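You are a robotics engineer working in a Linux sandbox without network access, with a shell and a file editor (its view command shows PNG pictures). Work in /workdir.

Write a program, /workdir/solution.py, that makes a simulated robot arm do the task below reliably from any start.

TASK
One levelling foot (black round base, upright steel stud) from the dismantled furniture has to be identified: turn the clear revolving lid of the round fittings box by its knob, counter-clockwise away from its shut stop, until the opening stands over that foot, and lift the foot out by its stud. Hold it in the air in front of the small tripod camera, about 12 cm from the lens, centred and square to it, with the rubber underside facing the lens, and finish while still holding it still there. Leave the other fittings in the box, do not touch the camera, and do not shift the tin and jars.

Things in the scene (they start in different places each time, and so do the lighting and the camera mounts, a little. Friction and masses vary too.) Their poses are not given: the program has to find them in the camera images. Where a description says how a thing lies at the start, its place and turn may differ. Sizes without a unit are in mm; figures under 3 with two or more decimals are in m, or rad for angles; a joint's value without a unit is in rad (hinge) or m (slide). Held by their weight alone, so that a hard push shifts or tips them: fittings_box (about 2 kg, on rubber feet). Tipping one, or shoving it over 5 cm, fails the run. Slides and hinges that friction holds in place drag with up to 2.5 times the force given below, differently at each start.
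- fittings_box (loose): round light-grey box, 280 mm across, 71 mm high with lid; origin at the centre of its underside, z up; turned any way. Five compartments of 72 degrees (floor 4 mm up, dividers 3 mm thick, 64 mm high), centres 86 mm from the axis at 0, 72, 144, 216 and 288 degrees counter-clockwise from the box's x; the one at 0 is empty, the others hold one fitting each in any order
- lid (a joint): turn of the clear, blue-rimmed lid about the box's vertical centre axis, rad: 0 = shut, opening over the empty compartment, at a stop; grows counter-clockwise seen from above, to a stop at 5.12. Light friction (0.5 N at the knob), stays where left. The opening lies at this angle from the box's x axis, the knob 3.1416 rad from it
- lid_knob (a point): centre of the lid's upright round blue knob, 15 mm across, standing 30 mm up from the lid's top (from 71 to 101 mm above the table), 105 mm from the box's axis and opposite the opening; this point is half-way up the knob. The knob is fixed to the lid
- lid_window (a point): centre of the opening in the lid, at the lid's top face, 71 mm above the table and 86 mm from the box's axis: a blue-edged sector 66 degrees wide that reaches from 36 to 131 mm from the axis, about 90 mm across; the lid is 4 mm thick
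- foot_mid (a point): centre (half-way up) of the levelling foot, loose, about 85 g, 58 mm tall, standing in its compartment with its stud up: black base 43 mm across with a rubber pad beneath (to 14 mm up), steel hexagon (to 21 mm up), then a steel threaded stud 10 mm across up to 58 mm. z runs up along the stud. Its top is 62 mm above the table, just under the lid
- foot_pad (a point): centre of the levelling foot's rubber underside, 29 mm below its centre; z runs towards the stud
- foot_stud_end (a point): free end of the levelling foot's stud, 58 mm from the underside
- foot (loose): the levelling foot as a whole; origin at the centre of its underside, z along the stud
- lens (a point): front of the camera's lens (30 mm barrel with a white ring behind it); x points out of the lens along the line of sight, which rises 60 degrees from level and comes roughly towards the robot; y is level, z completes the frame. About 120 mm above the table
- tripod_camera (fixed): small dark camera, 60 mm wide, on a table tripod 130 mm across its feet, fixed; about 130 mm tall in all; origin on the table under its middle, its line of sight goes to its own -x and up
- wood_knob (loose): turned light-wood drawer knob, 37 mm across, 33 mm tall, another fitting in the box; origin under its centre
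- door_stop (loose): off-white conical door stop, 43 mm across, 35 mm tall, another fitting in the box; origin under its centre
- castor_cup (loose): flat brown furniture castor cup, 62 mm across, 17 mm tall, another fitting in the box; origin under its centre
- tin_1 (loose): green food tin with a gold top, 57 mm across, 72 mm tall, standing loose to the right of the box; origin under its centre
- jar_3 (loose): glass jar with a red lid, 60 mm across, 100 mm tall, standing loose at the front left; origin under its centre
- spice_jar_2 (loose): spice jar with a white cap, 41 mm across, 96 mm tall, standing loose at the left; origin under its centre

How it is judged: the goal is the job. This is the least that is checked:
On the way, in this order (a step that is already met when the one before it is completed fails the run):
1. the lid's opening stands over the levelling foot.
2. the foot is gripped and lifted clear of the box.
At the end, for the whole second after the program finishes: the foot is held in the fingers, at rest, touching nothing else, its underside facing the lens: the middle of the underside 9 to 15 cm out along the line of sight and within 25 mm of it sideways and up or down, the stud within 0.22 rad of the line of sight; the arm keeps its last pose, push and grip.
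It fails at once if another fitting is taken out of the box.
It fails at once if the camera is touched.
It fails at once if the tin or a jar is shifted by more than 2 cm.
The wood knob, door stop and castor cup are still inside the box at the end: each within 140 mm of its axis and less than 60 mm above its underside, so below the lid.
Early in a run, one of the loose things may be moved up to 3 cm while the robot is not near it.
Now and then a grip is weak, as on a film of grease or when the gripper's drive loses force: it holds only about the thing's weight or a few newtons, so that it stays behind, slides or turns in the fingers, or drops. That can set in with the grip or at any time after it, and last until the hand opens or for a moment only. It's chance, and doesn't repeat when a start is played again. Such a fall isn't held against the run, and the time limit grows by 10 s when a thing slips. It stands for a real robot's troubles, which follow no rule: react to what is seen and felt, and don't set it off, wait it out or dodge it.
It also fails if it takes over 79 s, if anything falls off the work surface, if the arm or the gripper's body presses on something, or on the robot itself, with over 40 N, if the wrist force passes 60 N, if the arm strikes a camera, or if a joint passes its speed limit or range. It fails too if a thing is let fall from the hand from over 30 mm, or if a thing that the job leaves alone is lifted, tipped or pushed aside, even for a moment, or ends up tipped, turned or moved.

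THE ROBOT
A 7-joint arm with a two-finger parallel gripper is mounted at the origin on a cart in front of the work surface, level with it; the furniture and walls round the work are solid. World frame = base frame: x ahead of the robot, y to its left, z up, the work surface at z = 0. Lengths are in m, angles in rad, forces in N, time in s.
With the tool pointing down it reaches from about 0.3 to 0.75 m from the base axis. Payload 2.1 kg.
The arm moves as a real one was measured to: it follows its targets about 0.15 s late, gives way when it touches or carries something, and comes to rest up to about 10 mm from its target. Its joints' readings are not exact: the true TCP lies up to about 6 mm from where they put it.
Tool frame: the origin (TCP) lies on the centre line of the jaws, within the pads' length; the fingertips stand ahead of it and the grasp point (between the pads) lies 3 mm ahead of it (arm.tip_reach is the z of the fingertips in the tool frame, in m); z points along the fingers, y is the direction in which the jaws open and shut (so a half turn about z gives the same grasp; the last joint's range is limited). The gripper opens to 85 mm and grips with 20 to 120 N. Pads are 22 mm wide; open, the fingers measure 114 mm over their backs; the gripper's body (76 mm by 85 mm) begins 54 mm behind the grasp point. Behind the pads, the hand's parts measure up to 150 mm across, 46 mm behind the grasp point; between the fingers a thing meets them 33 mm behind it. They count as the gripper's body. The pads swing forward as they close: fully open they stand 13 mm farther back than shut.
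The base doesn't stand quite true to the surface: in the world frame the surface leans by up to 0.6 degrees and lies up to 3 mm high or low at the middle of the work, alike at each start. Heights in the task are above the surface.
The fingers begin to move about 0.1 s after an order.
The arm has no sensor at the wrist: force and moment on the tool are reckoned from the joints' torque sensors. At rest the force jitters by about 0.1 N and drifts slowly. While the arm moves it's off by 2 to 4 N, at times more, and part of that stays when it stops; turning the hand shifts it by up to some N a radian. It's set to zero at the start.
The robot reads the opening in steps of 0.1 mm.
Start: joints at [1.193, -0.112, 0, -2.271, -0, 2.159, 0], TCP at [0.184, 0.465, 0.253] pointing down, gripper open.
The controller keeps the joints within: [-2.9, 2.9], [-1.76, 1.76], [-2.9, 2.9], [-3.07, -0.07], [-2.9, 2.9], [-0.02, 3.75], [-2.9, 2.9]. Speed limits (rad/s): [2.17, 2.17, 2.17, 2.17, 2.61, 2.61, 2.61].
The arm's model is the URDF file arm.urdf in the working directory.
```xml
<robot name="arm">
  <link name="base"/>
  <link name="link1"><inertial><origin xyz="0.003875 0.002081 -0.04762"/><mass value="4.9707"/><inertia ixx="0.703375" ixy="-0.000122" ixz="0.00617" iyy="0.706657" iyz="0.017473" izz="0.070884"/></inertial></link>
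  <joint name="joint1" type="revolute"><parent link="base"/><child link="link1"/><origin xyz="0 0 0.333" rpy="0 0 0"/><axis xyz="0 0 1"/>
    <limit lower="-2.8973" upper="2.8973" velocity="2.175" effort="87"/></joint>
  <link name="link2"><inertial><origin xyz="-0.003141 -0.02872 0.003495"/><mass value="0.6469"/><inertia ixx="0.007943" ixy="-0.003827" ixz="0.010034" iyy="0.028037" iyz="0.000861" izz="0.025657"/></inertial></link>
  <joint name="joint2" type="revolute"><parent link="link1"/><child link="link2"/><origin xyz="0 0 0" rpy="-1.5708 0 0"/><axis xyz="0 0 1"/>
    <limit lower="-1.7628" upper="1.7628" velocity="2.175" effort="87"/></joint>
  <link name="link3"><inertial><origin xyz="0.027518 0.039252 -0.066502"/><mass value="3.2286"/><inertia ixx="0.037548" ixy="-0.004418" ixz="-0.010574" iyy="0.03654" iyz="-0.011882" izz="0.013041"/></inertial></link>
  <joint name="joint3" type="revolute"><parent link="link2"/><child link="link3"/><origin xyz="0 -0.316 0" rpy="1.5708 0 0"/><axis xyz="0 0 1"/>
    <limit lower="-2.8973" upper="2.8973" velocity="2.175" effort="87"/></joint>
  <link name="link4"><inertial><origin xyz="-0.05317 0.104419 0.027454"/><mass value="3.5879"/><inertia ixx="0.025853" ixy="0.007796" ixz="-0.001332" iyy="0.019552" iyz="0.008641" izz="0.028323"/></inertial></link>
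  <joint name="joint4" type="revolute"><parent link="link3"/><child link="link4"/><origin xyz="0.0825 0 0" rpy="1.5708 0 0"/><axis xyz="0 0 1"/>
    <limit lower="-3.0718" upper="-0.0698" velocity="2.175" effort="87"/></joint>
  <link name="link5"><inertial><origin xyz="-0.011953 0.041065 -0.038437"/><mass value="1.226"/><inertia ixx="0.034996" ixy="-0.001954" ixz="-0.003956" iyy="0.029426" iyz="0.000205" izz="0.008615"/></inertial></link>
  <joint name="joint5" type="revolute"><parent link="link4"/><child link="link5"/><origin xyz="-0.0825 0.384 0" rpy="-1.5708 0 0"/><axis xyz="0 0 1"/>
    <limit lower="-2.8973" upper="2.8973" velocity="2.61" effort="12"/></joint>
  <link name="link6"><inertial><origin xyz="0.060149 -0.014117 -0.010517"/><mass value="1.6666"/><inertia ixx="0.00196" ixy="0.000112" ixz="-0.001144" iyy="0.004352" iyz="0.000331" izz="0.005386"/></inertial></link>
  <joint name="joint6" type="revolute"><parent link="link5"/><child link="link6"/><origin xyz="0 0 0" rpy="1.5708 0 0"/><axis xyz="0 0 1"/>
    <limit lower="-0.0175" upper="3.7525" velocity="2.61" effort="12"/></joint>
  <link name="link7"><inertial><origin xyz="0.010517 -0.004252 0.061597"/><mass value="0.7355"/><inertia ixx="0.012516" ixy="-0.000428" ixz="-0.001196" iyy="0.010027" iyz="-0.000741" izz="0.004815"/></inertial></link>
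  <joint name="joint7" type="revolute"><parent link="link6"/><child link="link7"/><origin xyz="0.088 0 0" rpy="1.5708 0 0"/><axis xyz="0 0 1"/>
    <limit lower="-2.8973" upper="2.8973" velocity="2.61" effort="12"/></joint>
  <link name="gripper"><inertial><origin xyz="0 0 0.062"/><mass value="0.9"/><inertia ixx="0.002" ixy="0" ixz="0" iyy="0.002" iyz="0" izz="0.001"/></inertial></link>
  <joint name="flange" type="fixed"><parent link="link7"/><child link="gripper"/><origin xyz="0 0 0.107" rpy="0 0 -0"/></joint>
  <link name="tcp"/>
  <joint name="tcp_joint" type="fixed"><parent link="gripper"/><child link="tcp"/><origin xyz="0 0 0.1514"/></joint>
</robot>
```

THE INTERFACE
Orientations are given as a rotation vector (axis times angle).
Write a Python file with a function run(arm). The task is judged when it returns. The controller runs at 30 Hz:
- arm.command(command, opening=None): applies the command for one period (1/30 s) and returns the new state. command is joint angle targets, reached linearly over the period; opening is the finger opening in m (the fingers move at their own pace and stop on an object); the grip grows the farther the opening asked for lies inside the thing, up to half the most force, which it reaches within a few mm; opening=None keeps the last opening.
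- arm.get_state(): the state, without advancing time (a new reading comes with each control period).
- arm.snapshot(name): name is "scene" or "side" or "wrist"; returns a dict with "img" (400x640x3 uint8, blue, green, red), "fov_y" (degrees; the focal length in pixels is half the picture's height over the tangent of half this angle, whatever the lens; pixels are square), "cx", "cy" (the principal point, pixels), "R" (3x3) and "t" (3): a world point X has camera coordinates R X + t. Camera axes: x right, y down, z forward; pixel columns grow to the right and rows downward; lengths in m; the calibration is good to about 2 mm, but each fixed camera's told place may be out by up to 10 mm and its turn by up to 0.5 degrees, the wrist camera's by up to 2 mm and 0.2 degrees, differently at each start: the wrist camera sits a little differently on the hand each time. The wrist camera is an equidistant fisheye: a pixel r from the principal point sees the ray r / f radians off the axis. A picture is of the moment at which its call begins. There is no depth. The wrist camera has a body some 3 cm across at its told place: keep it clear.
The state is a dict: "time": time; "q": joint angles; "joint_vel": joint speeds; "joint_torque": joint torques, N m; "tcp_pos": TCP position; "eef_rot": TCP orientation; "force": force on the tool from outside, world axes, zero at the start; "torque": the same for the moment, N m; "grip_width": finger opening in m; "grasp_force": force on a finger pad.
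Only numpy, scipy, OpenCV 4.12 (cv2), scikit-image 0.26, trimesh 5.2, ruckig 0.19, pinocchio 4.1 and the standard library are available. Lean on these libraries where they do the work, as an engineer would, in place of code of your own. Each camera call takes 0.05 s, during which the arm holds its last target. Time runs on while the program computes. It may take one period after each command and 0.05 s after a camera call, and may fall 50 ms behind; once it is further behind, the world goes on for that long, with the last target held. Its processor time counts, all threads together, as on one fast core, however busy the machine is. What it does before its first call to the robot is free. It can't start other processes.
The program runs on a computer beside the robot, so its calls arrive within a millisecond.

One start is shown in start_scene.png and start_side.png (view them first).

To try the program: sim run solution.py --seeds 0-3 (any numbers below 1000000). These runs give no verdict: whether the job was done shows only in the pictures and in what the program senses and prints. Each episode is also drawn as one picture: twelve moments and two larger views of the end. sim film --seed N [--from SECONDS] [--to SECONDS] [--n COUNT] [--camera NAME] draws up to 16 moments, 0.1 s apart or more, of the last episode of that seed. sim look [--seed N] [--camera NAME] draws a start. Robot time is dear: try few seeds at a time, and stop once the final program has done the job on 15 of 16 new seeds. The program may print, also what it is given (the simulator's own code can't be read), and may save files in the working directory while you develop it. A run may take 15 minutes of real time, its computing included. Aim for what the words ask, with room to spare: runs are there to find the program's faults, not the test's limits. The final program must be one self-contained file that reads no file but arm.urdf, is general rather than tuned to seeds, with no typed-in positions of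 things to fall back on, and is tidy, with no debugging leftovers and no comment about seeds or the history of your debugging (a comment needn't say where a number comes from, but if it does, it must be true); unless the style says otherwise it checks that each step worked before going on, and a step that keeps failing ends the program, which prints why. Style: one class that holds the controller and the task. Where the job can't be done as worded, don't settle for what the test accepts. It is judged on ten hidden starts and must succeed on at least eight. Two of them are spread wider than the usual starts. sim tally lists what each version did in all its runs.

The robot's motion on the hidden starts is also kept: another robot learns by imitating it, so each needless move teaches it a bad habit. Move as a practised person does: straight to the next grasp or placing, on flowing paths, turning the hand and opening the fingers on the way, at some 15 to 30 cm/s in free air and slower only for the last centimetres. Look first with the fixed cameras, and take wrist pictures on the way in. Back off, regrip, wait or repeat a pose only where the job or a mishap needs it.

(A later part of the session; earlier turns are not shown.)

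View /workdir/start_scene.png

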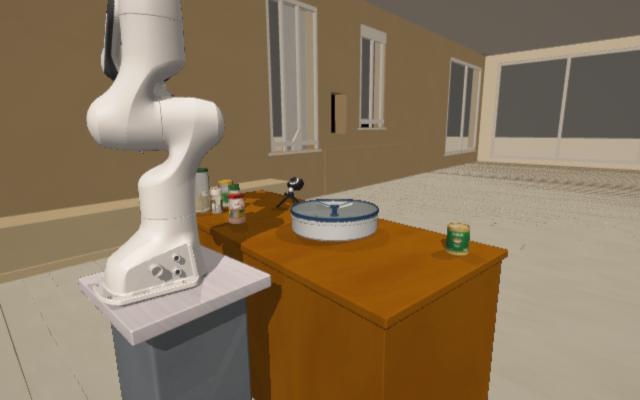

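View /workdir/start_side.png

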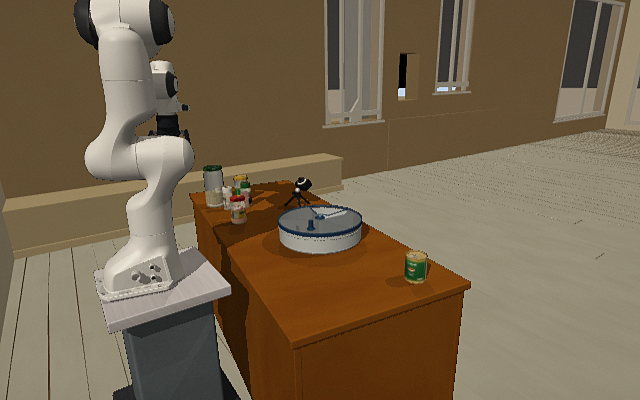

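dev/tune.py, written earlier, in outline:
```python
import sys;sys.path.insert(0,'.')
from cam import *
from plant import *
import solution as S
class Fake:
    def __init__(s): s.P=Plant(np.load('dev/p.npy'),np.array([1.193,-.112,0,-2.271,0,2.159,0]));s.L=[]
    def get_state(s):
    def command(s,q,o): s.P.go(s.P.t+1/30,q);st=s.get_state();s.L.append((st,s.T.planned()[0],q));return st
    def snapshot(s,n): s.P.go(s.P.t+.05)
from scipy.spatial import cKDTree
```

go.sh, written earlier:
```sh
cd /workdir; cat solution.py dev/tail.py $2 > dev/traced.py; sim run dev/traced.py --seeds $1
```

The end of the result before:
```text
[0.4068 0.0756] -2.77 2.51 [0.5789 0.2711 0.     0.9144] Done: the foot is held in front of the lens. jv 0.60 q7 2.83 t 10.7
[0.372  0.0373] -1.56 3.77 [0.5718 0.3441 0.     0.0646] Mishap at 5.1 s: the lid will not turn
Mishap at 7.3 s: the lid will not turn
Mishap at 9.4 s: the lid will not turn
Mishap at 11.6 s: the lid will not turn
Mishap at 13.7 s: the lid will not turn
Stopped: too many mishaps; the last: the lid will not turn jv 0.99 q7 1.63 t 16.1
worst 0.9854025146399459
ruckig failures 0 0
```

```bash
cd /workdir; cat > dev/t15.py <<'E'
import sys;sys.path.insert(0,'.')
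from tune import *
T=S.FootInspection(Fake());q=T.joints
for p in np.linspace(T.goal,[.45,0,.102,0,0,0],30):q=T.solve(p,q)
for r in np.arange(.34,.24,-.02):
    for _ in range(10):q=T.solve(np.array([r,0,.102,0,0,0]),q)
    print(round(r,2),q)
E
python dev/t15.py; cat > dev/knobslip.py <<'E'
def TAMPER(r,o,st={}):
    if r.tag=='sweep':
        t=r.st['time']-st.setdefault('t0',r.st['time'])
        if 1.0<t<1.7: return .06
    return o
E
sh dev/go.sh 10 dev/knobslip.py; sh dev/go.sh 8 dev/drop_2.4.py | tail -n +9; sh dev/go.sh 14 dev/drop_1.7.py | tail -n +9
```

```text
0.34 [ 0.2646 -0.273  -0.3076 -2.9088 -0.1712  2.6419  0.1184]
0.32 [ 0.1806 -0.333  -0.2226 -2.9704 -0.1507  2.6402  0.1023]
0.3 [ 0.1231 -0.4011 -0.1635 -3.02   -0.1307  2.6318  0.0866]
0.28 [ 0.0905 -0.4896 -0.133  -3.02   -0.1226  2.606   0.0785]
0.26 [ 0.0739 -0.6148 -0.1255 -3.02   -0.1296  2.549   0.0789]
0.24 [ 0.0681 -0.8047 -0.145  -3.02   -0.1613  2.4368  0.0904]
seed 10: ran (18.14 s, 0.06 s of it while the program computed)
  peaks (forces smoothed over 0.04 s; joint_speed as a share of its limit): {'wrist_N': 5.42, 'joint_speed': 0.75}
  printed:
    0.00 spot_foot [0.1843 0.4643 0.2531] w 0.08536 F [0. 0. 0.] g 0 q7 -0.00
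    1.64 turn_lid [0.3605 0.2113 0.2534] w 0.03003 F [-1.   1.4 -1.5] g 0 q7 -0.00
    4.16 sweep [ 0.6233 -0.0997  0.1009] w 0.01375 F [3.2 0.1 1.4] g 33 q7 1.38
    Mishap at 6.3 s: the knob slipped out of the fingers
    6.49 turn_lid [ 0.4829 -0.2539  0.1021] w 0.02134 F [-1.4  0.8  0.9] g 0 q7 -1.68
    9.09 sweep [ 0.4803 -0.126   0.0999] w 0.01375 F [-2.  -0.1  1.9] g 33 q7 -0.24
    11.53 pick_standing [ 0.5664 -0.2875  0.1004] w 0.022000000000000002 F [-1.5 -1.5 -0.1] g 0 q7 -2.57
    13.89 grip_stud [ 0.5667 -0.0991  0.0594] w 0.03003 F [ 0.5 -1.5  0.2] g 0 q7 -2.28
    14.19 show_foot [ 0.5672 -0.0991  0.0569] w 0.00792 F [ 0.3 -1.5  0.2] g 59 q7 -2.29
    Done: the foot is held in front of the lens.
    16.69 data/run_1799219297663725978.pkl w 0.00792 err [-0.0006 -0.0001 -0.0019]
seed 10 drawn, picture: /workdir/pics/film_33_10.png
1 run
    9.93 show_foot [ 0.616  -0.0519  0.0583] w 0.00792 F [ 5.3  2.2 -1.4] g 59 q7 -2.61
    Mishap at 12.6 s: the grip on the foot is failing
    12.61 set_down [0.5972 0.2139 0.2674] w 0.011550000000000001 F [5.  0.6 1. ] g 0 q7 -2.14
    Mishap at 12.8 s: the foot slipped out of the fingers
    12.94 find_foot_again [0.598  0.21   0.2681] w 0.0 F [5.1 1.8 0.1] g 0 q7 -2.17
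    15.03 pick_lying [0.5652 0.2373 0.2694] w 0.03003 F [ 6.4  1.1 -1.2] g 0 q7 -2.11
    18.64 grip_stud [0.484  0.2695 0.025 ] w 0.03003 F [-0.2  2.2 -1.8] g 0 q7 -0.61
    18.94 set_down [0.4853 0.2689 0.0252] w 0.00726 F [-1.2  1.9 -0.8] g 59 q7 -0.56
    23.04 find_foot_again [0.615  0.0825 0.1248] w 0.03003 F [1.8 3.5 3. ] g 0 q7 -0.52
    26.79 pick_standing [0.5848 0.1045 0.2497] w 0.03003 F [5.1 0.5 0.3] g 0 q7 -2.36
    27.98 grip_stud [0.6131 0.0766 0.129 ] w 0.03003 F [4.6 1.8 0. ] g 0 q7 -2.41
    28.27 show_foot [0.6134 0.0767 0.1266] w 0.00781 F [4.9 1.9 0.2] g 58 q7 -2.41
    Done: the foot is held in front of the lens.
    30.71 data/run_1799219356834816880.pkl w 0.00781 err [-0.0003 -0.0004 -0.0011]
seed 8 drawn, picture: /workdir/pics/film_34_8.png
1 run
    10.51 show_foot [ 0.6379 -0.1774  0.0591] w 0.00781 F [ 0.7 -0.4  0.4] g 58 q7 -2.58
    Mishap at 12.4 s: the grip on the foot is failing
    12.76 set_down [0.579  0.0776 0.2694] w 0.0 F [0.1 2.2 0. ] g 0 q7 -2.25
    Mishap at 12.8 s: the foot slipped out of the fingers
    12.76 find_foot_again [0.579  0.0776 0.2694] w 0.0 F [0.1 2.2 0. ] g 0 q7 -2.25
    16.17 pick_lying [0.3919 0.0856 0.2703] w 0.03003 F [ 0.7 -0.   0.2] g 0 q7 -2.11
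    Stopped: there is no room for the hand where the foot is
    16.17 data/run_1799219381861460791.pkl w 0.03003 err [-0.0014 -0.0002  0.0006]
seed 14 drawn, picture: /workdir/pics/film_35_14.png
1 run
```

```bash
cd /workdir && awk 'length>120' solution.py; wc -l solution.py; cat solution.py | sed -n 1,560p
```

```bash
cd /workdir && sed -n 560,1100p solution.py; sim tally
```

```text
1078 solution.py
"""Turn the lid of the fittings box, lift out the levelling foot and show its underside to the tripod camera.

The fixed cameras give the box's rough place. Everything else comes from wrist pictures taken on the move, to
which small models of the lid, the foot and the tripod are fitted; the nearest pictures count most, since they
share the arm's own errors of position. Lengths are in m, angles in rad.
"""
from collections import deque

import cv2
import numpy as np
import pinocchio as pin
import ruckig
from scipy.optimize import minimize
from scipy.spatial import Delaunay

cv2.setNumThreads(1)

UP = np.array([0.0, 0.0, 1.0])
POINTING_DOWN = np.diag([1.0, -1.0, -1.0])

# The box.
LID_TOP, BOX_FLOOR, RIM_RADIUS, LID_TRAVEL = 0.071, 0.004, 0.1423, 5.12
WINDOW_INNER, WINDOW_OUTER, WINDOW_MID, WINDOW_HALF = 0.036, 0.132, 0.086, 0.576
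KNOB_ORBIT, KNOB_HEIGHT, KNOB_WIDTH, KNOB_COLLAR = 0.105, 0.030, 0.015, 0.0135
COMPARTMENT = 2 * np.pi / 5
LID_AJAR = 0.07                           # how far from its stop the shut lid typically stands

# The foot. Its place is the point of its axis where the base is widest; lengths along the axis start there.
BASE_RADIUS, BASE_DEPTH, STUD_END, STUD_WIDTH = 0.0207, 0.007, 0.051, 0.010
GRIP_ALONG = 0.025                        # where the fingertips take the standing foot
LYING_SLOPE, LYING_HEIGHT = -0.31, 0.021  # the slope of its axis and the height of its place when it lies

# The tripod camera, in the tripod's frame.
BALL_HEIGHT, TRIPOD_TOP = 0.077, 0.135
HEAD = np.array([0.028, 0.0, 0.100])
LENS = np.array([0.0205, 0.0, 0.119])
SIGHT = np.array([-0.5, 0.0, 0.866])
SHOW_DISTANCE = 0.12
JAR_TOP = 0.11

# The arm follows its targets like a set of damped springs with dry friction.
PERIOD, LAG, SHUTTER = 1 / 30, 0.075, 0.05
JOINT_STIFFNESS = np.array([40, 30, 50, 25, 35, 25, 10.0])
JOINT_DAMPING = np.array([5.7, 6.8, 6.1, 5.7, 3.4, 2.3, 1.1])
HAND_STIFFNESS, HAND_DAMPING = np.repeat([750, 15.0], 3), np.repeat([39, 2.0], 3)
FRICTION = np.array([0.95, 1.4, 0.8, 0.7, 0.85, 0.8, 0.4])
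SAG = 1.7                                 # N
JOINT_LOW = np.array([-2.9, -1.76, -2.9, -3.07, -2.9, -0.02, -2.9]) + 0.05
JOINT_HIGH = np.array([2.9, 1.76, 2.9, -0.07, 2.9, 3.75, 2.9]) - 0.05
JOINT_SPEED = 0.8 * np.array([2.17, 2.17, 2.17, 2.17, 2.61, 2.61, 2.61])
WRIST_RANGE = 2.6

# The part-open hand in the tool frame: half width, half span and place along z of some cross-sections.
HAND_SECTIONS = [(0.011, 0.023, 0.021), (0.014, 0.030, -0.006), (0.019, 0.062, -0.043), (0.038, 0.043, -0.051),
                 (0.038, 0.062, -0.075), (0.038, 0.043, -0.120), (0.070, 0.070, -0.165), (0.070, 0.070, -0.230)]
WRIST_CAMERA = (-0.098, 0.015, -0.105)

# A hand pose is (x, y, z, yaw, tilt about world x, tilt about world y); with no tilt the hand points down.
TRAVEL, HEIGHT = (0, 1, 3, 4, 5), (2,)
READY_OPENING = 0.030
FINGER_DELAY = 0.15                       # s; the order to close is given this long before the hand arrives
FIRM_GRIP = 30.0                          # N
LOOK_HEIGHT, CARRY_HEIGHT, HOP = 0.25, 0.22, 0.085
MOST_MISHAPS = 6


class FootInspection:
    """The task, the arm's controller and the reading of the pictures."""

    def __init__(self, arm):
        self.arm = arm
        self.model = pin.buildModelFromUrdf("arm.urdf")
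        self.data = self.model.createData()
        self.tcp, self.flange = self.model.getFrameId("tcp"), self.model.getFrameId("gripper")
        self.state = arm.get_state()
        self.joints = np.array(self.state["q"])
        self.history = deque(maxlen=8)
        self.speed, self.trim = np.zeros(7), np.zeros(7)
        self.opening = READY_OPENING
        self.clock, self.lead, self.last_look = 0.0, 0.0, 0.0
        self.held_up = 0.0            # how much higher the hand is than it should be by now
        x_axis = self.hand_rotation()[:, 0]
        self.goal = np.r_[self.state["tcp_pos"], np.arctan2(x_axis[1], x_axis[0]), 0, 0]
        self.plans = {}
        self.mishaps = 0

        self.lid = None               # x, y, height of its top, angle of the window
        self.shut_angle = None        # the window's angle before the lid is first turned
        self.lid_turned = False
        self.knob = None              # the middle of the knob's collar
        self.tripod = None            # x, y, z, turn
        self.tripod_seen = False      # by the wrist camera
        self.foot, self.foot_axis, self.foot_lost = None, UP, False
        self.foot_angle = None        # the window's angle that puts it over the foot
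        self.foot_score = 0.0
        self.held, self.held_pitch = None, 0.0   # the foot's place in the tool frame and its turn between the pads
        self.held_seen = None
        self.cells = self.grid(np.arange(0.1, 0.9, 0.01), np.arange(-0.7, 0.7, 0.01), 0.0).reshape(80, 140, 3)
        self.times_bare, self.times_seen = np.zeros((2, 80, 140))
        self.table, self.clutter = None, np.zeros((0, 3))

    # ------------------------------------------------------------------ the task

    def run(self):
        try:
            self.first_look()
            self.spot_foot()
            while not self.next_step():
                pass
            print("Done: the foot is held in front of the lens.")
        except RuntimeError as reason:
            self.stop()
            print("Stopped:", reason)

    def next_step(self):
        """Do what the foot's present situation calls for; true when the job is done."""
        if self.foot_lost:
            self.find_foot_again()
        elif self.foot_covered():
            self.turn_lid()
        elif self.foot_axis[2] > 0.9:
            return self.pick_standing() and self.show_foot()
        elif self.pick_lying():
            self.set_down(self.free_place_on_lid())
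        return False

    def mishap(self, what, foot_lost=False):
        """Stop after a step that did not work, and give up when there have been too many. Always false."""
        self.mishaps += 1
        if self.mishaps >= MOST_MISHAPS:
            raise RuntimeError(f"too many mishaps; the last: {what}")
        print(f"Mishap at {self.state['time']:.1f} s: {what}")
        self.foot_lost = foot_lost
        self.stop()
        return False

    def first_look(self):
        """Rough poses of the lid and the tripod from the fixed cameras."""
        views = [self.picture(name) for name in ("side", "scene")]
        fits = [self.fit_lid(view, self.cells.reshape(-1, 3)[:, :2], LID_TOP) for view in views]
        pose, rim, _ = max(fits, key=lambda fit: fit[1] + fit[2])
        if rim < 0.3:
            raise RuntimeError("the fixed cameras do not show the box")
        self.lid, self.shut_angle = np.r_[pose[:2], LID_TOP, pose[3]], pose[3]

        # The lid's apparent height tells by how much each camera's view of the table is out.
        dark = sum(self.head_score(view, self.cells + (HEAD[2] + np.clip(fit[0][2] - LID_TOP, -0.02, 0.02)) * UP)
                   for view, fit in zip(views, fits))
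        off_box = np.linalg.norm(self.cells[..., :2] - pose[:2], axis=2) > RIM_RADIUS + 0.03
        off_robot = self.cells[..., 0] > 0.3
        head = self.cells.reshape(-1, 3)[(dark * off_box * off_robot).argmax()]
        self.tripod = np.r_[head - self.polar(HEAD[0], self.bearing(head)), self.bearing(head)]

    def spot_foot(self):
        """Head for the box until the foot shows through the lid; this usually happens well before arriving."""
        for twist in (0.0, -1.2):
            arrived = False
            while not arrived:
                yaw = self.bearing(self.lid) + twist
                self.aim(TRAVEL, np.r_[self.viewpoint(self.lid, yaw), yaw, 0, 0], 0.28, slack=0.01)
                self.run_for(0.3)
                arrived = self.remaining() == 0
                self.survey(self.look())
                if self.foot_score > (0.38 if arrived else 0.48):
                    return
        raise RuntimeError("the foot cannot be seen in the box")

    def turn_lid(self):
        """Take the knob, with the wrist wound up far enough for the turn, and bring the window over the foot."""
        self.rise(self.lid[2] + HOP, self.lid[2] + KNOB_HEIGHT)
        self.knob, seen = self.lid_point(KNOB_ORBIT, np.pi), []
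        twist = self.planned()[0, 3] - self.bearing(self.planned()[0])

        def target():
            turn = self.foot_angle - self.lid[3]
            yaw = self.reachable_yaw(self.lid_point(KNOB_ORBIT, np.pi + turn), self.bearing(self.knob) + twist + turn)
            yaw = self.reachable_yaw(self.knob, yaw - turn, margin=0.15)
            return np.r_[self.knob + (self.arm.tip_reach + 0.009) * UP, yaw, 0, 0]

        def watch(view):
            self.survey(view)
            seen.append(self.see_knob(view))
            if not any(seen):
                self.knob = self.lid_point(KNOB_ORBIT, np.pi)
            return True

        if not self.come_down(target, self.lid[2] + KNOB_HEIGHT + 0.011, watch, lambda: any(seen)):
            self.foot_lost = False
            return
        if self.grip(KNOB_WIDTH - 0.002, 0.0003):
            self.sweep(self.foot_angle - self.lid[3])
        else:
            self.mishap("the fingers missed the knob")
        self.release()

    def sweep(self, turn):
        """Carry the knob round its circle, the hand turning with it and yielding outwards and upwards."""
        centre = np.r_[self.lid[:2], self.state["tcp_pos"][2]]
        offset = self.state["tcp_pos"] - centre
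        start, radius, yaw = self.bearing(offset), np.linalg.norm(offset), self.goal[3]
        # Near the base the first joint swings fast against the hand's turn, and the last joint has to make up for it.
        rate = min(1.6, 2.0 * (1 - KNOB_ORBIT / np.hypot(*centre[:2])))
        path = self.trajectory([0], [0], [0], [turn], [rate], [2.5], [10.0])
        give, turned = np.zeros(2), 0.0
        self.trim[:] = 0
        self.lid_turned = True
        for t in np.arange(PERIOD, path.duration + LAG, PERIOD):
            asked = path.at_time(min(t, path.duration))[0][0]
            self.hold(np.r_[centre + self.polar(radius + give[0], start + asked, give[1]), yaw + asked, 0, 0])
            self.step(free=False)
            offset = self.state["tcp_pos"] - centre
            give += 0.1 * (np.clip([np.hypot(*offset[:2]) - radius, offset[2]], -0.008, 0.008) - give)
            turned += self.wrap(self.bearing(offset) - start - turned)
            if not self.touching(0.0003):
                self.mishap("the knob slipped out of the fingers")
                break
            if abs(path.at_time(np.clip(t - LAG, 0, path.duration))[0][0] - turned) > 0.12:
                self.hold(np.r_[self.state["tcp_pos"], yaw + turned, 0, 0])
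                if abs(turn - turned) > 0.3:
                    self.mishap("the lid will not turn")
                else:
                    self.foot_angle = self.lid[3] + turned
                break
        self.lid[3] += turned

    def pick_standing(self):
        """Come down round the stud of the standing foot and grip it."""
        reach = GRIP_ALONG + self.arm.tip_reach
        self.held, self.held_pitch, self.held_seen = np.array([0, 0, reach]), 0.0, None
        offset = self.state["tcp_pos"] - self.foot - reach * UP
        if np.hypot(*offset[:2]) < 0.005 and offset[2] < 0.025 and np.abs(self.goal[4:]).max() < 0.1:
            if np.linalg.norm(offset) > 0.004:
                self.move_straight(np.r_[self.foot + reach * UP, self.goal[3], 0, 0])
            return self.grip_stud()

        hover = self.lid[2] + 0.008 if self.foot_in_box() else TRIPOD_TOP + 0.01
        self.rise(self.lid[2] + HOP, self.lid[2] + KNOB_HEIGHT)
        yaws = self.reachable_yaw(self.foot, self.planned()[0, 3] + 0.26 * np.array(sorted(range(-12, 13), key=abs)))
        seen = []

        def target(yaw):
            return np.r_[self.foot + reach * UP, yaw, 0, 0]

        def watch(view):
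            nonlocal yaw
            self.see_lid(view, 0.015, least=0.33 if self.foot_in_box() else 0.55)
            if self.foot_covered():
                return self.mishap("the window is not over the foot")
            self.see_tripod(view)
            seen.append(self.see_foot(view))
            if seen[-1] and self.clearance(target(yaw)) < 0.002:
                yaw = self.roomiest([yaw, *yaws], target)
            return True

        yaw = self.roomiest(yaws, target)
        return self.come_down(lambda: target(yaw), hover, watch, lambda: any(seen)) and self.grip_stud()

    def grip_stud(self):
        """Close on the stud; a grip that feels weak is opened and made afresh."""
        while self.grip(0.0, 0.004):
            if self.state["grasp_force"] > FIRM_GRIP:
                return True
            self.mishap("the grip on the stud is weak")
            self.release()
        self.mishap("the fingers missed the stud", foot_lost=True)
        self.release()
        return False

    def show_foot(self):
        """Lift the foot out and bring its underside onto the line of sight, watching the grip all the way."""
        home, yaw = self.foot.copy(), self.goal[3]
        clear_of = (self.lid[2] + 0.012 if self.foot_in_box() else TRIPOD_TOP) + BASE_DEPTH + self.held[2]
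        if self.foot_in_box():
            inwards = (self.lid_point(WINDOW_MID, 0) - self.foot)[:2]
            inwards *= max(0.0, 1 - 0.016 / max(np.linalg.norm(inwards), 1e-6))
            self.aim(TRAVEL, np.r_[self.goal[:2] + inwards, self.goal[3:]], 0.1)
        shifts, rested = 0, 0.0
        while True:
            goal = self.show_pose(yaw)
            lifted = self.planned()[0, 2] > clear_of
            self.aim(HEIGHT, goal[[2]], 0.2)
            if lifted:
                self.aim(TRAVEL, goal[list(TRAVEL)], 0.25)
            self.step()
            rested = rested + PERIOD if lifted and self.remaining() == 0 else 0.0
            arrived, in_place = rested > 0.12, False
            if arrived or (lifted and self.remaining() > 0.25 and self.clock - self.last_look > 0.4):
                view = self.look()
                self.see_tripod(view, slack=0.008 if arrived else 0.003)
                shifts += self.see_held_foot(view)
                self.step()
                in_place = arrived and np.linalg.norm(self.state["tcp_pos"] - self.show_pose(yaw)[:3]) < 0.005
            if not self.touching(0.004):
                self.foot = self.state["tcp_pos"].copy() if lifted else home
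                return self.mishap("the foot slipped out of the fingers", foot_lost=True)
            if shifts >= 3 or not self.held_well():
                self.mishap("the grip on the foot is failing")
                self.set_down(self.free_place_on_lid() if lifted else home - BASE_DEPTH * UP)
                return False
            if in_place and self.tripod_seen:
                return True
            if in_place:
                self.scan(self.see_tripod, self.polar(0.5, np.array([0.5, 0.0, -0.5, 1.0])), "tripod camera")
            if rested > 0.6:
                raise RuntimeError("the arm cannot reach the place in front of the lens")

    def held_well(self):
        """The grip is firm, and the foot has neither slid to the stud's very end nor swung far."""
        by_the_end = self.held[2] - STUD_END > self.arm.tip_reach - 0.006 or self.state["grip_width"] < 0.006
        return self.state["grasp_force"] > FIRM_GRIP and not by_the_end and abs(self.held_pitch) < 0.5

    def show_pose(self, yaw):
        """The hand pose that puts the held foot on the line of sight, square to the lens."""
        lens, ahead = self.place(np.array([LENS, LENS + SIGHT]), self.tripod[None])[0]
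        sight = ahead - lens
        place = lens + (SHOW_DISTANCE + BASE_DEPTH) * sight
        return self.hand_pose(place, self.held, sight, self.reachable_yaw(place, yaw, margin=-0.15), -self.held_pitch)

    # ------------------------------------------------------------------ after a slip

    def find_foot_again(self):
        """Look down from where the hand is, then round about, until the foot is seen at rest."""
        self.opening = READY_OPENING
        self.map_table()
        centre, in_box = self.foot.copy(), self.foot_in_box()

        def at_rest(view):
            self.see_lid(view, 0.02, least=0.55)
            for _ in range(10):
                place, axis, score = self.find_loose_foot(view)
                if score < 0.73:
                    return False
                self.foot, self.foot_axis = place, axis
                self.run_for(0.2)
                view = self.look()
                if self.see_foot(view) and np.linalg.norm(self.foot - place) < 0.002:
                    self.foot_lost = False
                    off_window = abs(self.wrap(self.bearing(self.foot - self.lid[:3]) - self.lid[3]))
                    if self.foot_in_box() and off_window > WINDOW_HALF:
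                        self.choose_foot_angle()
                    return True
            return False

        self.rise(self.lid[2] + HOP if in_box else LOOK_HEIGHT, LOOK_HEIGHT)
        if np.linalg.norm(self.goal[4:]) > 0.6 or not at_rest(self.look()):
            self.rise(LOOK_HEIGHT, TRIPOD_TOP)
            around = self.polar(0.16, self.bearing(centre) + np.array([2, 1, 3, 0]) * np.pi / 2)
            self.scan(at_rest, [centre, *(centre + around), self.lid[:3]], "foot")

    def scan(self, found, places, name):
        """Look straight down on one place after another until found(view) is true."""
        for place in places:
            yaw = self.reachable_yaw(place, self.planned()[0, 3])
            self.aim(TRAVEL, np.r_[self.viewpoint(place, yaw), yaw, 0, 0], 0.25)
            self.run_for(self.remaining())
            if found(self.look()):
                return
        raise RuntimeError(f"the {name} cannot be found")

    def pick_lying(self):
        """Grip the stud of the foot lying on its side, the hand leaning over the stud's end as far as there is room."""
        found, heading = self.foot.copy(), self.bearing(self.foot_axis)

        def target(way, back=0.0):
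            lean, half_turns = way
            stud = self.foot + (0.035 - 0.008 * lean) * self.foot_axis
            depth = (stud[2] - (self.foot[2] - LYING_HEIGHT) - 0.001 - 0.011 * np.sin(lean)) / np.cos(lean)
            yaw = heading + self.wrap(self.bearing(self.foot_axis) - heading) + half_turns * np.pi
            return self.hand_pose(stud, (self.arm.tip_reach - depth + back) * UP, UP, yaw, -lean * (-1) ** half_turns)

        def watch(view):
            self.see_foot(view)
            return np.linalg.norm(self.foot - found) < 0.03 or self.mishap("the foot has rolled on", foot_lost=True)

        half_turns = sorted(range(-2, 3), key=lambda n: abs(heading + n * np.pi - self.goal[3]))
        way = self.roomiest([(lean, n) for lean in (0.6, 0.4, 0.2, 0.0) for n in half_turns], target)
        if not self.come_down(lambda: target(way, back=0.02), TRIPOD_TOP + 0.01, watch):
            return False
        self.move_straight(target(way))
        self.held = self.hand_rotation().T @ (self.foot - self.state["tcp_pos"]) * [1, 0, 1]
        self.held_pitch = (way[0] + LYING_SLOPE - np.pi / 2) * (-1) ** way[1]
        return self.grip_stud()

    def set_down(self, spot):
        """Stand the held foot on a spot, as nearly upright as the hand can bring it; from there it rights itself."""
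        moving = np.linalg.norm(self.planned()[0, :2] - spot[:2]) > 0.025 or self.held_pitch != 0

        def target(way):
            yaw, pitch = way
            askew = abs(pitch + self.held_pitch)
            place = spot + (BASE_DEPTH * np.cos(askew) + BASE_RADIUS * np.sin(askew) - 0.002) * UP
            return self.hand_pose(place, self.held, UP, yaw, pitch)

        def watch():
            self.foot = self.state["tcp_pos"].copy() if moving else spot
            return self.touching(0.004) or self.mishap("the foot slipped out of the fingers", foot_lost=True)

        way, hover = (self.goal[3], 0.0), spot[2]
        if moving:
            self.rise(CARRY_HEIGHT, TRIPOD_TOP + 0.02)
            if not watch():
                return
            # A leaning hand is easiest on the arm when it points away from the base.
            yaws = self.bearing(spot) + np.arange(-2.4, 2.41, 0.4)
            yaws = yaws[np.argsort(self.held_pitch * np.cos(yaws - self.bearing(spot)) + 0.1 * np.abs(yaws - way[0]))]
            leans = (1.15, 1.0, 0.87) if abs(self.held_pitch) > 1.35 else (0.87,)
            pitches = [np.clip(-self.held_pitch, -most, most) for most in leans]
            way = self.roomiest([(yaw, pitch) for pitch in pitches for yaw in yaws], target)
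            hover = target(way)[2] - self.arm.tip_reach + KNOB_HEIGHT + 0.02
        if self.come_down(lambda: target(way), hover, watch, landing=True):
            self.release()
            self.foot, self.foot_axis, self.foot_lost = spot + BASE_DEPTH * UP, UP, way[1] != 0
            self.run_for(abs(way[1] + self.held_pitch))

    def free_place_on_lid(self):
        places = self.lid_point(0.09, np.array([-1.7, 1.7]))
        return places[np.linalg.norm(places - self.state["tcp_pos"], axis=1).argmin()]

    # ------------------------------------------------------------------ moves shared by the steps

    def come_down(self, target, hover, watch, sure=lambda: True, landing=False):
        """Travel to a pose that wrist pictures keep refining; the fingertips sink below hover only when over it.

        False if watch(view) calls the move off, if the thing is never seen for sure, or if the hand meets something.
        When landing with the foot in hand, watch() is asked each period instead, and contact just ends the move."""
        hover += self.arm.tip_reach
        speed = 0.1 if landing else 0.16
        sinking, waited, forces = False, 0.0, deque(maxlen=12)
        while not sinking or self.remaining() > (0.0 if landing else FINGER_DELAY):
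            goal = target()
            self.aim(TRAVEL, goal[list(TRAVEL)], 0.25)
            above = self.state["tcp_pos"][2] - hover
            aside = np.linalg.norm(self.state["tcp_pos"][:2] - goal[:2])
            nearly_there = self.remaining(TRAVEL) < 0.45
            sinking = sinking or (nearly_there and aside < 0.005 + 0.4 * max(above, 0) and sure())
            if sinking:
                self.aim(HEIGHT, goal[[2]], speed)
            elif self.remaining(TRAVEL) < 0.25 + above / speed:
                self.aim(HEIGHT, [hover], speed)
            waited += PERIOD * (not sinking and self.remaining() < 0.45)
            if waited > 1.5:
                return self.mishap("what was to be gripped is not under the hand", foot_lost=True)
            picture_due = not landing and (above > 0 or not sinking) and self.clock - self.last_look > 0.33
            if (landing and not watch()) or (picture_due and not watch(self.look())):
                return False
            self.step()
            forces.append(self.state["force"][2])
            if sinking and self.held_up > 0.005 and forces[-1] - min(forces) > (5.0 if landing else 9.0):
                self.hold(np.r_[self.state["tcp_pos"], self.planned()[0, 3:]])
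                return landing or self.mishap("the hand met something on its way down", foot_lost=True)
        return True

    def rise(self, height, over):
        """Start going up to a height, and go on once the fingertips are higher than over."""
        self.aim(HEIGHT, [max(height, self.goal[2])], 0.2)
        while self.planned()[0, 2] - self.arm.tip_reach < over and self.remaining(HEIGHT) > 0:
            self.step()

    def move_straight(self, pose):
        """A short, slow move; if it ends with the fingertips on something, they stop pressing on it."""
        self.aim(TRAVEL + HEIGHT, pose[list(TRAVEL + HEIGHT)], 0.06)
        self.run_for(self.remaining() + LAG)
        self.hold(pose + max(0.0, self.held_up - 0.002) * np.eye(6)[2])

    def grip(self, opening, least):
        """Close the fingers; true if something stops them at least this far short of the opening asked for."""
        self.opening = opening
        for count in range(30):
            before = self.state["grip_width"]
            self.step(free=before > 0.025)
            if count > 4 and before < 0.025 and abs(before - self.state["grip_width"]) < 0.0004:
                break
        return self.touching(least) and self.state["grip_width"] < 0.022

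    def touching(self, least):
        return self.state["grip_width"] > self.opening + least

    def release(self):
        self.opening = READY_OPENING
        for _ in range(15):
            self.step(free=False)
            if self.state["grip_width"] > 0.019:
                break

    # ------------------------------------------------------------------ the layout of the things

    def lid_point(self, radius, angle):
        return self.lid[:3] + self.polar(radius, self.lid[3] + angle)

    def viewpoint(self, place, yaw):
        """Where, within easy reach, the hand must be for a place to show in the middle of the wrist picture."""
        point = place[:2] + self.polar(0.04, yaw)[:2]
        return point * np.clip(np.hypot(*point), 0.33, 0.72) / np.hypot(*point)

    def foot_in_box(self):
        return np.linalg.norm(self.foot[:2] - self.lid[:2]) < RIM_RADIUS and self.foot[2] < self.lid[2]

    def foot_covered(self):
        return self.foot_in_box() and abs(self.foot_angle - self.lid[3]) > 0.15

    def clearance(self, pose):
        """The least distance from the part-open hand, at a pose and on its way down, to the things on the table."""
        border = self.grid(np.linspace(-1, 1, 5), np.linspace(-1, 1, 5), 1.0)
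        points = np.r_[np.concatenate([border * section for section in HAND_SECTIONS]), [WRIST_CAMERA]]
        points = pose[:3] + points @ self.rotation(pose).T
        offset = points - self.lid[:3]
        radius, angle = np.hypot(*offset[:, :2].T), np.arctan2(offset[:, 1], offset[:, 0])
        compartment = self.shut_angle + COMPARTMENT * np.round((self.lid[3] - self.shut_angle) / COMPARTMENT)
        sideways = np.minimum(WINDOW_HALF - np.abs(self.wrap(angle - self.lid[3])),
                              COMPARTMENT / 2 - np.abs(self.wrap(angle - compartment + LID_AJAR)))
        in_window = np.min([radius * sideways, radius - WINDOW_INNER, WINDOW_OUTER - radius], axis=0)
        # Fingertips just above the lid are no collision: that is how a foot lying on it is gripped.
        to_box = np.max([in_window, radius - RIM_RADIUS - 0.003, offset[:, 2] + 0.005], axis=0).min()

        # Everything else counts as upright posts: x, y, top and radius.
        posts = [np.r_[self.lid_point(KNOB_ORBIT, np.pi) + KNOB_HEIGHT * UP, KNOB_WIDTH / 2]]
        posts += [np.r_[cell + JAR_TOP * UP, 0.018] for cell in self.clutter if np.hypot(*(cell - pose[:3])[:2]) < 0.2]
        legs = self.grid([0.02, 0.033, 0.046, 0.06], np.array([0, 2, 4]) * np.pi / 3)
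        tops = np.r_[[[HEAD[0], 0, TRIPOD_TOP], [0, 0, BALL_HEIGHT + 0.01]], self.polar(*legs.T, 0.07 - legs[:, 0])]
        posts += list(np.c_[self.place(tops + 0.008 * UP, self.tripod[None])[0], [0.048, 0.024] + [0.013] * len(legs)])
        posts = np.array(posts)
        offset = points[:, None] - posts[:, :3]
        return min(to_box, np.maximum(np.hypot(offset[..., 0], offset[..., 1]) - posts[:, 3], offset[..., 2]).min())

    def roomiest(self, ways, target):
        """The first of the ways whose pose target(way) is in reach with room to spare, or else the roomiest."""
        best, best_gap = None, -0.012 if self.foot_in_box() else -0.004
        for way in ways:
            gap = self.clearance(target(way))
            if gap > best_gap and self.in_reach(target(way)):
                best, best_gap = way, gap
                if gap > 0.004:
                    break
        if best is None:
            raise RuntimeError("there is no room for the hand where the foot is")
        return best

    def in_reach(self, pose):
        joints = self.joints
        for between in np.linspace(self.planned()[0], pose, 12):
            joints = self.solve(between, joints, rounds=4)
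        pin.framesForwardKinematics(self.model, self.data, joints)
        return (np.linalg.norm(self.data.oMf[self.tcp].translation - pose[:3]) < 0.002
                and np.all(joints > JOINT_LOW + 0.03) and np.all(joints < JOINT_HIGH - 0.03))

    @staticmethod
    def bearing(point):
        return np.arctan2(point[1], point[0])

    @staticmethod
    def wrap(angle):
        return (angle + np.pi) % (2 * np.pi) - np.pi

    def reachable_yaw(self, point, yaw, margin=0.0):
        """The nearest yaw that the last joint can give the hand at a point."""
        return np.clip(yaw, self.bearing(point) - WRIST_RANGE - margin, self.bearing(point) + WRIST_RANGE + margin)

    def hand_pose(self, point, tool_point, up, yaw, pitch):
        """The pose with tool_point at point and the hand pointing against up, then pitched about the jaws' axis."""
        def tilt_to(direction):
```

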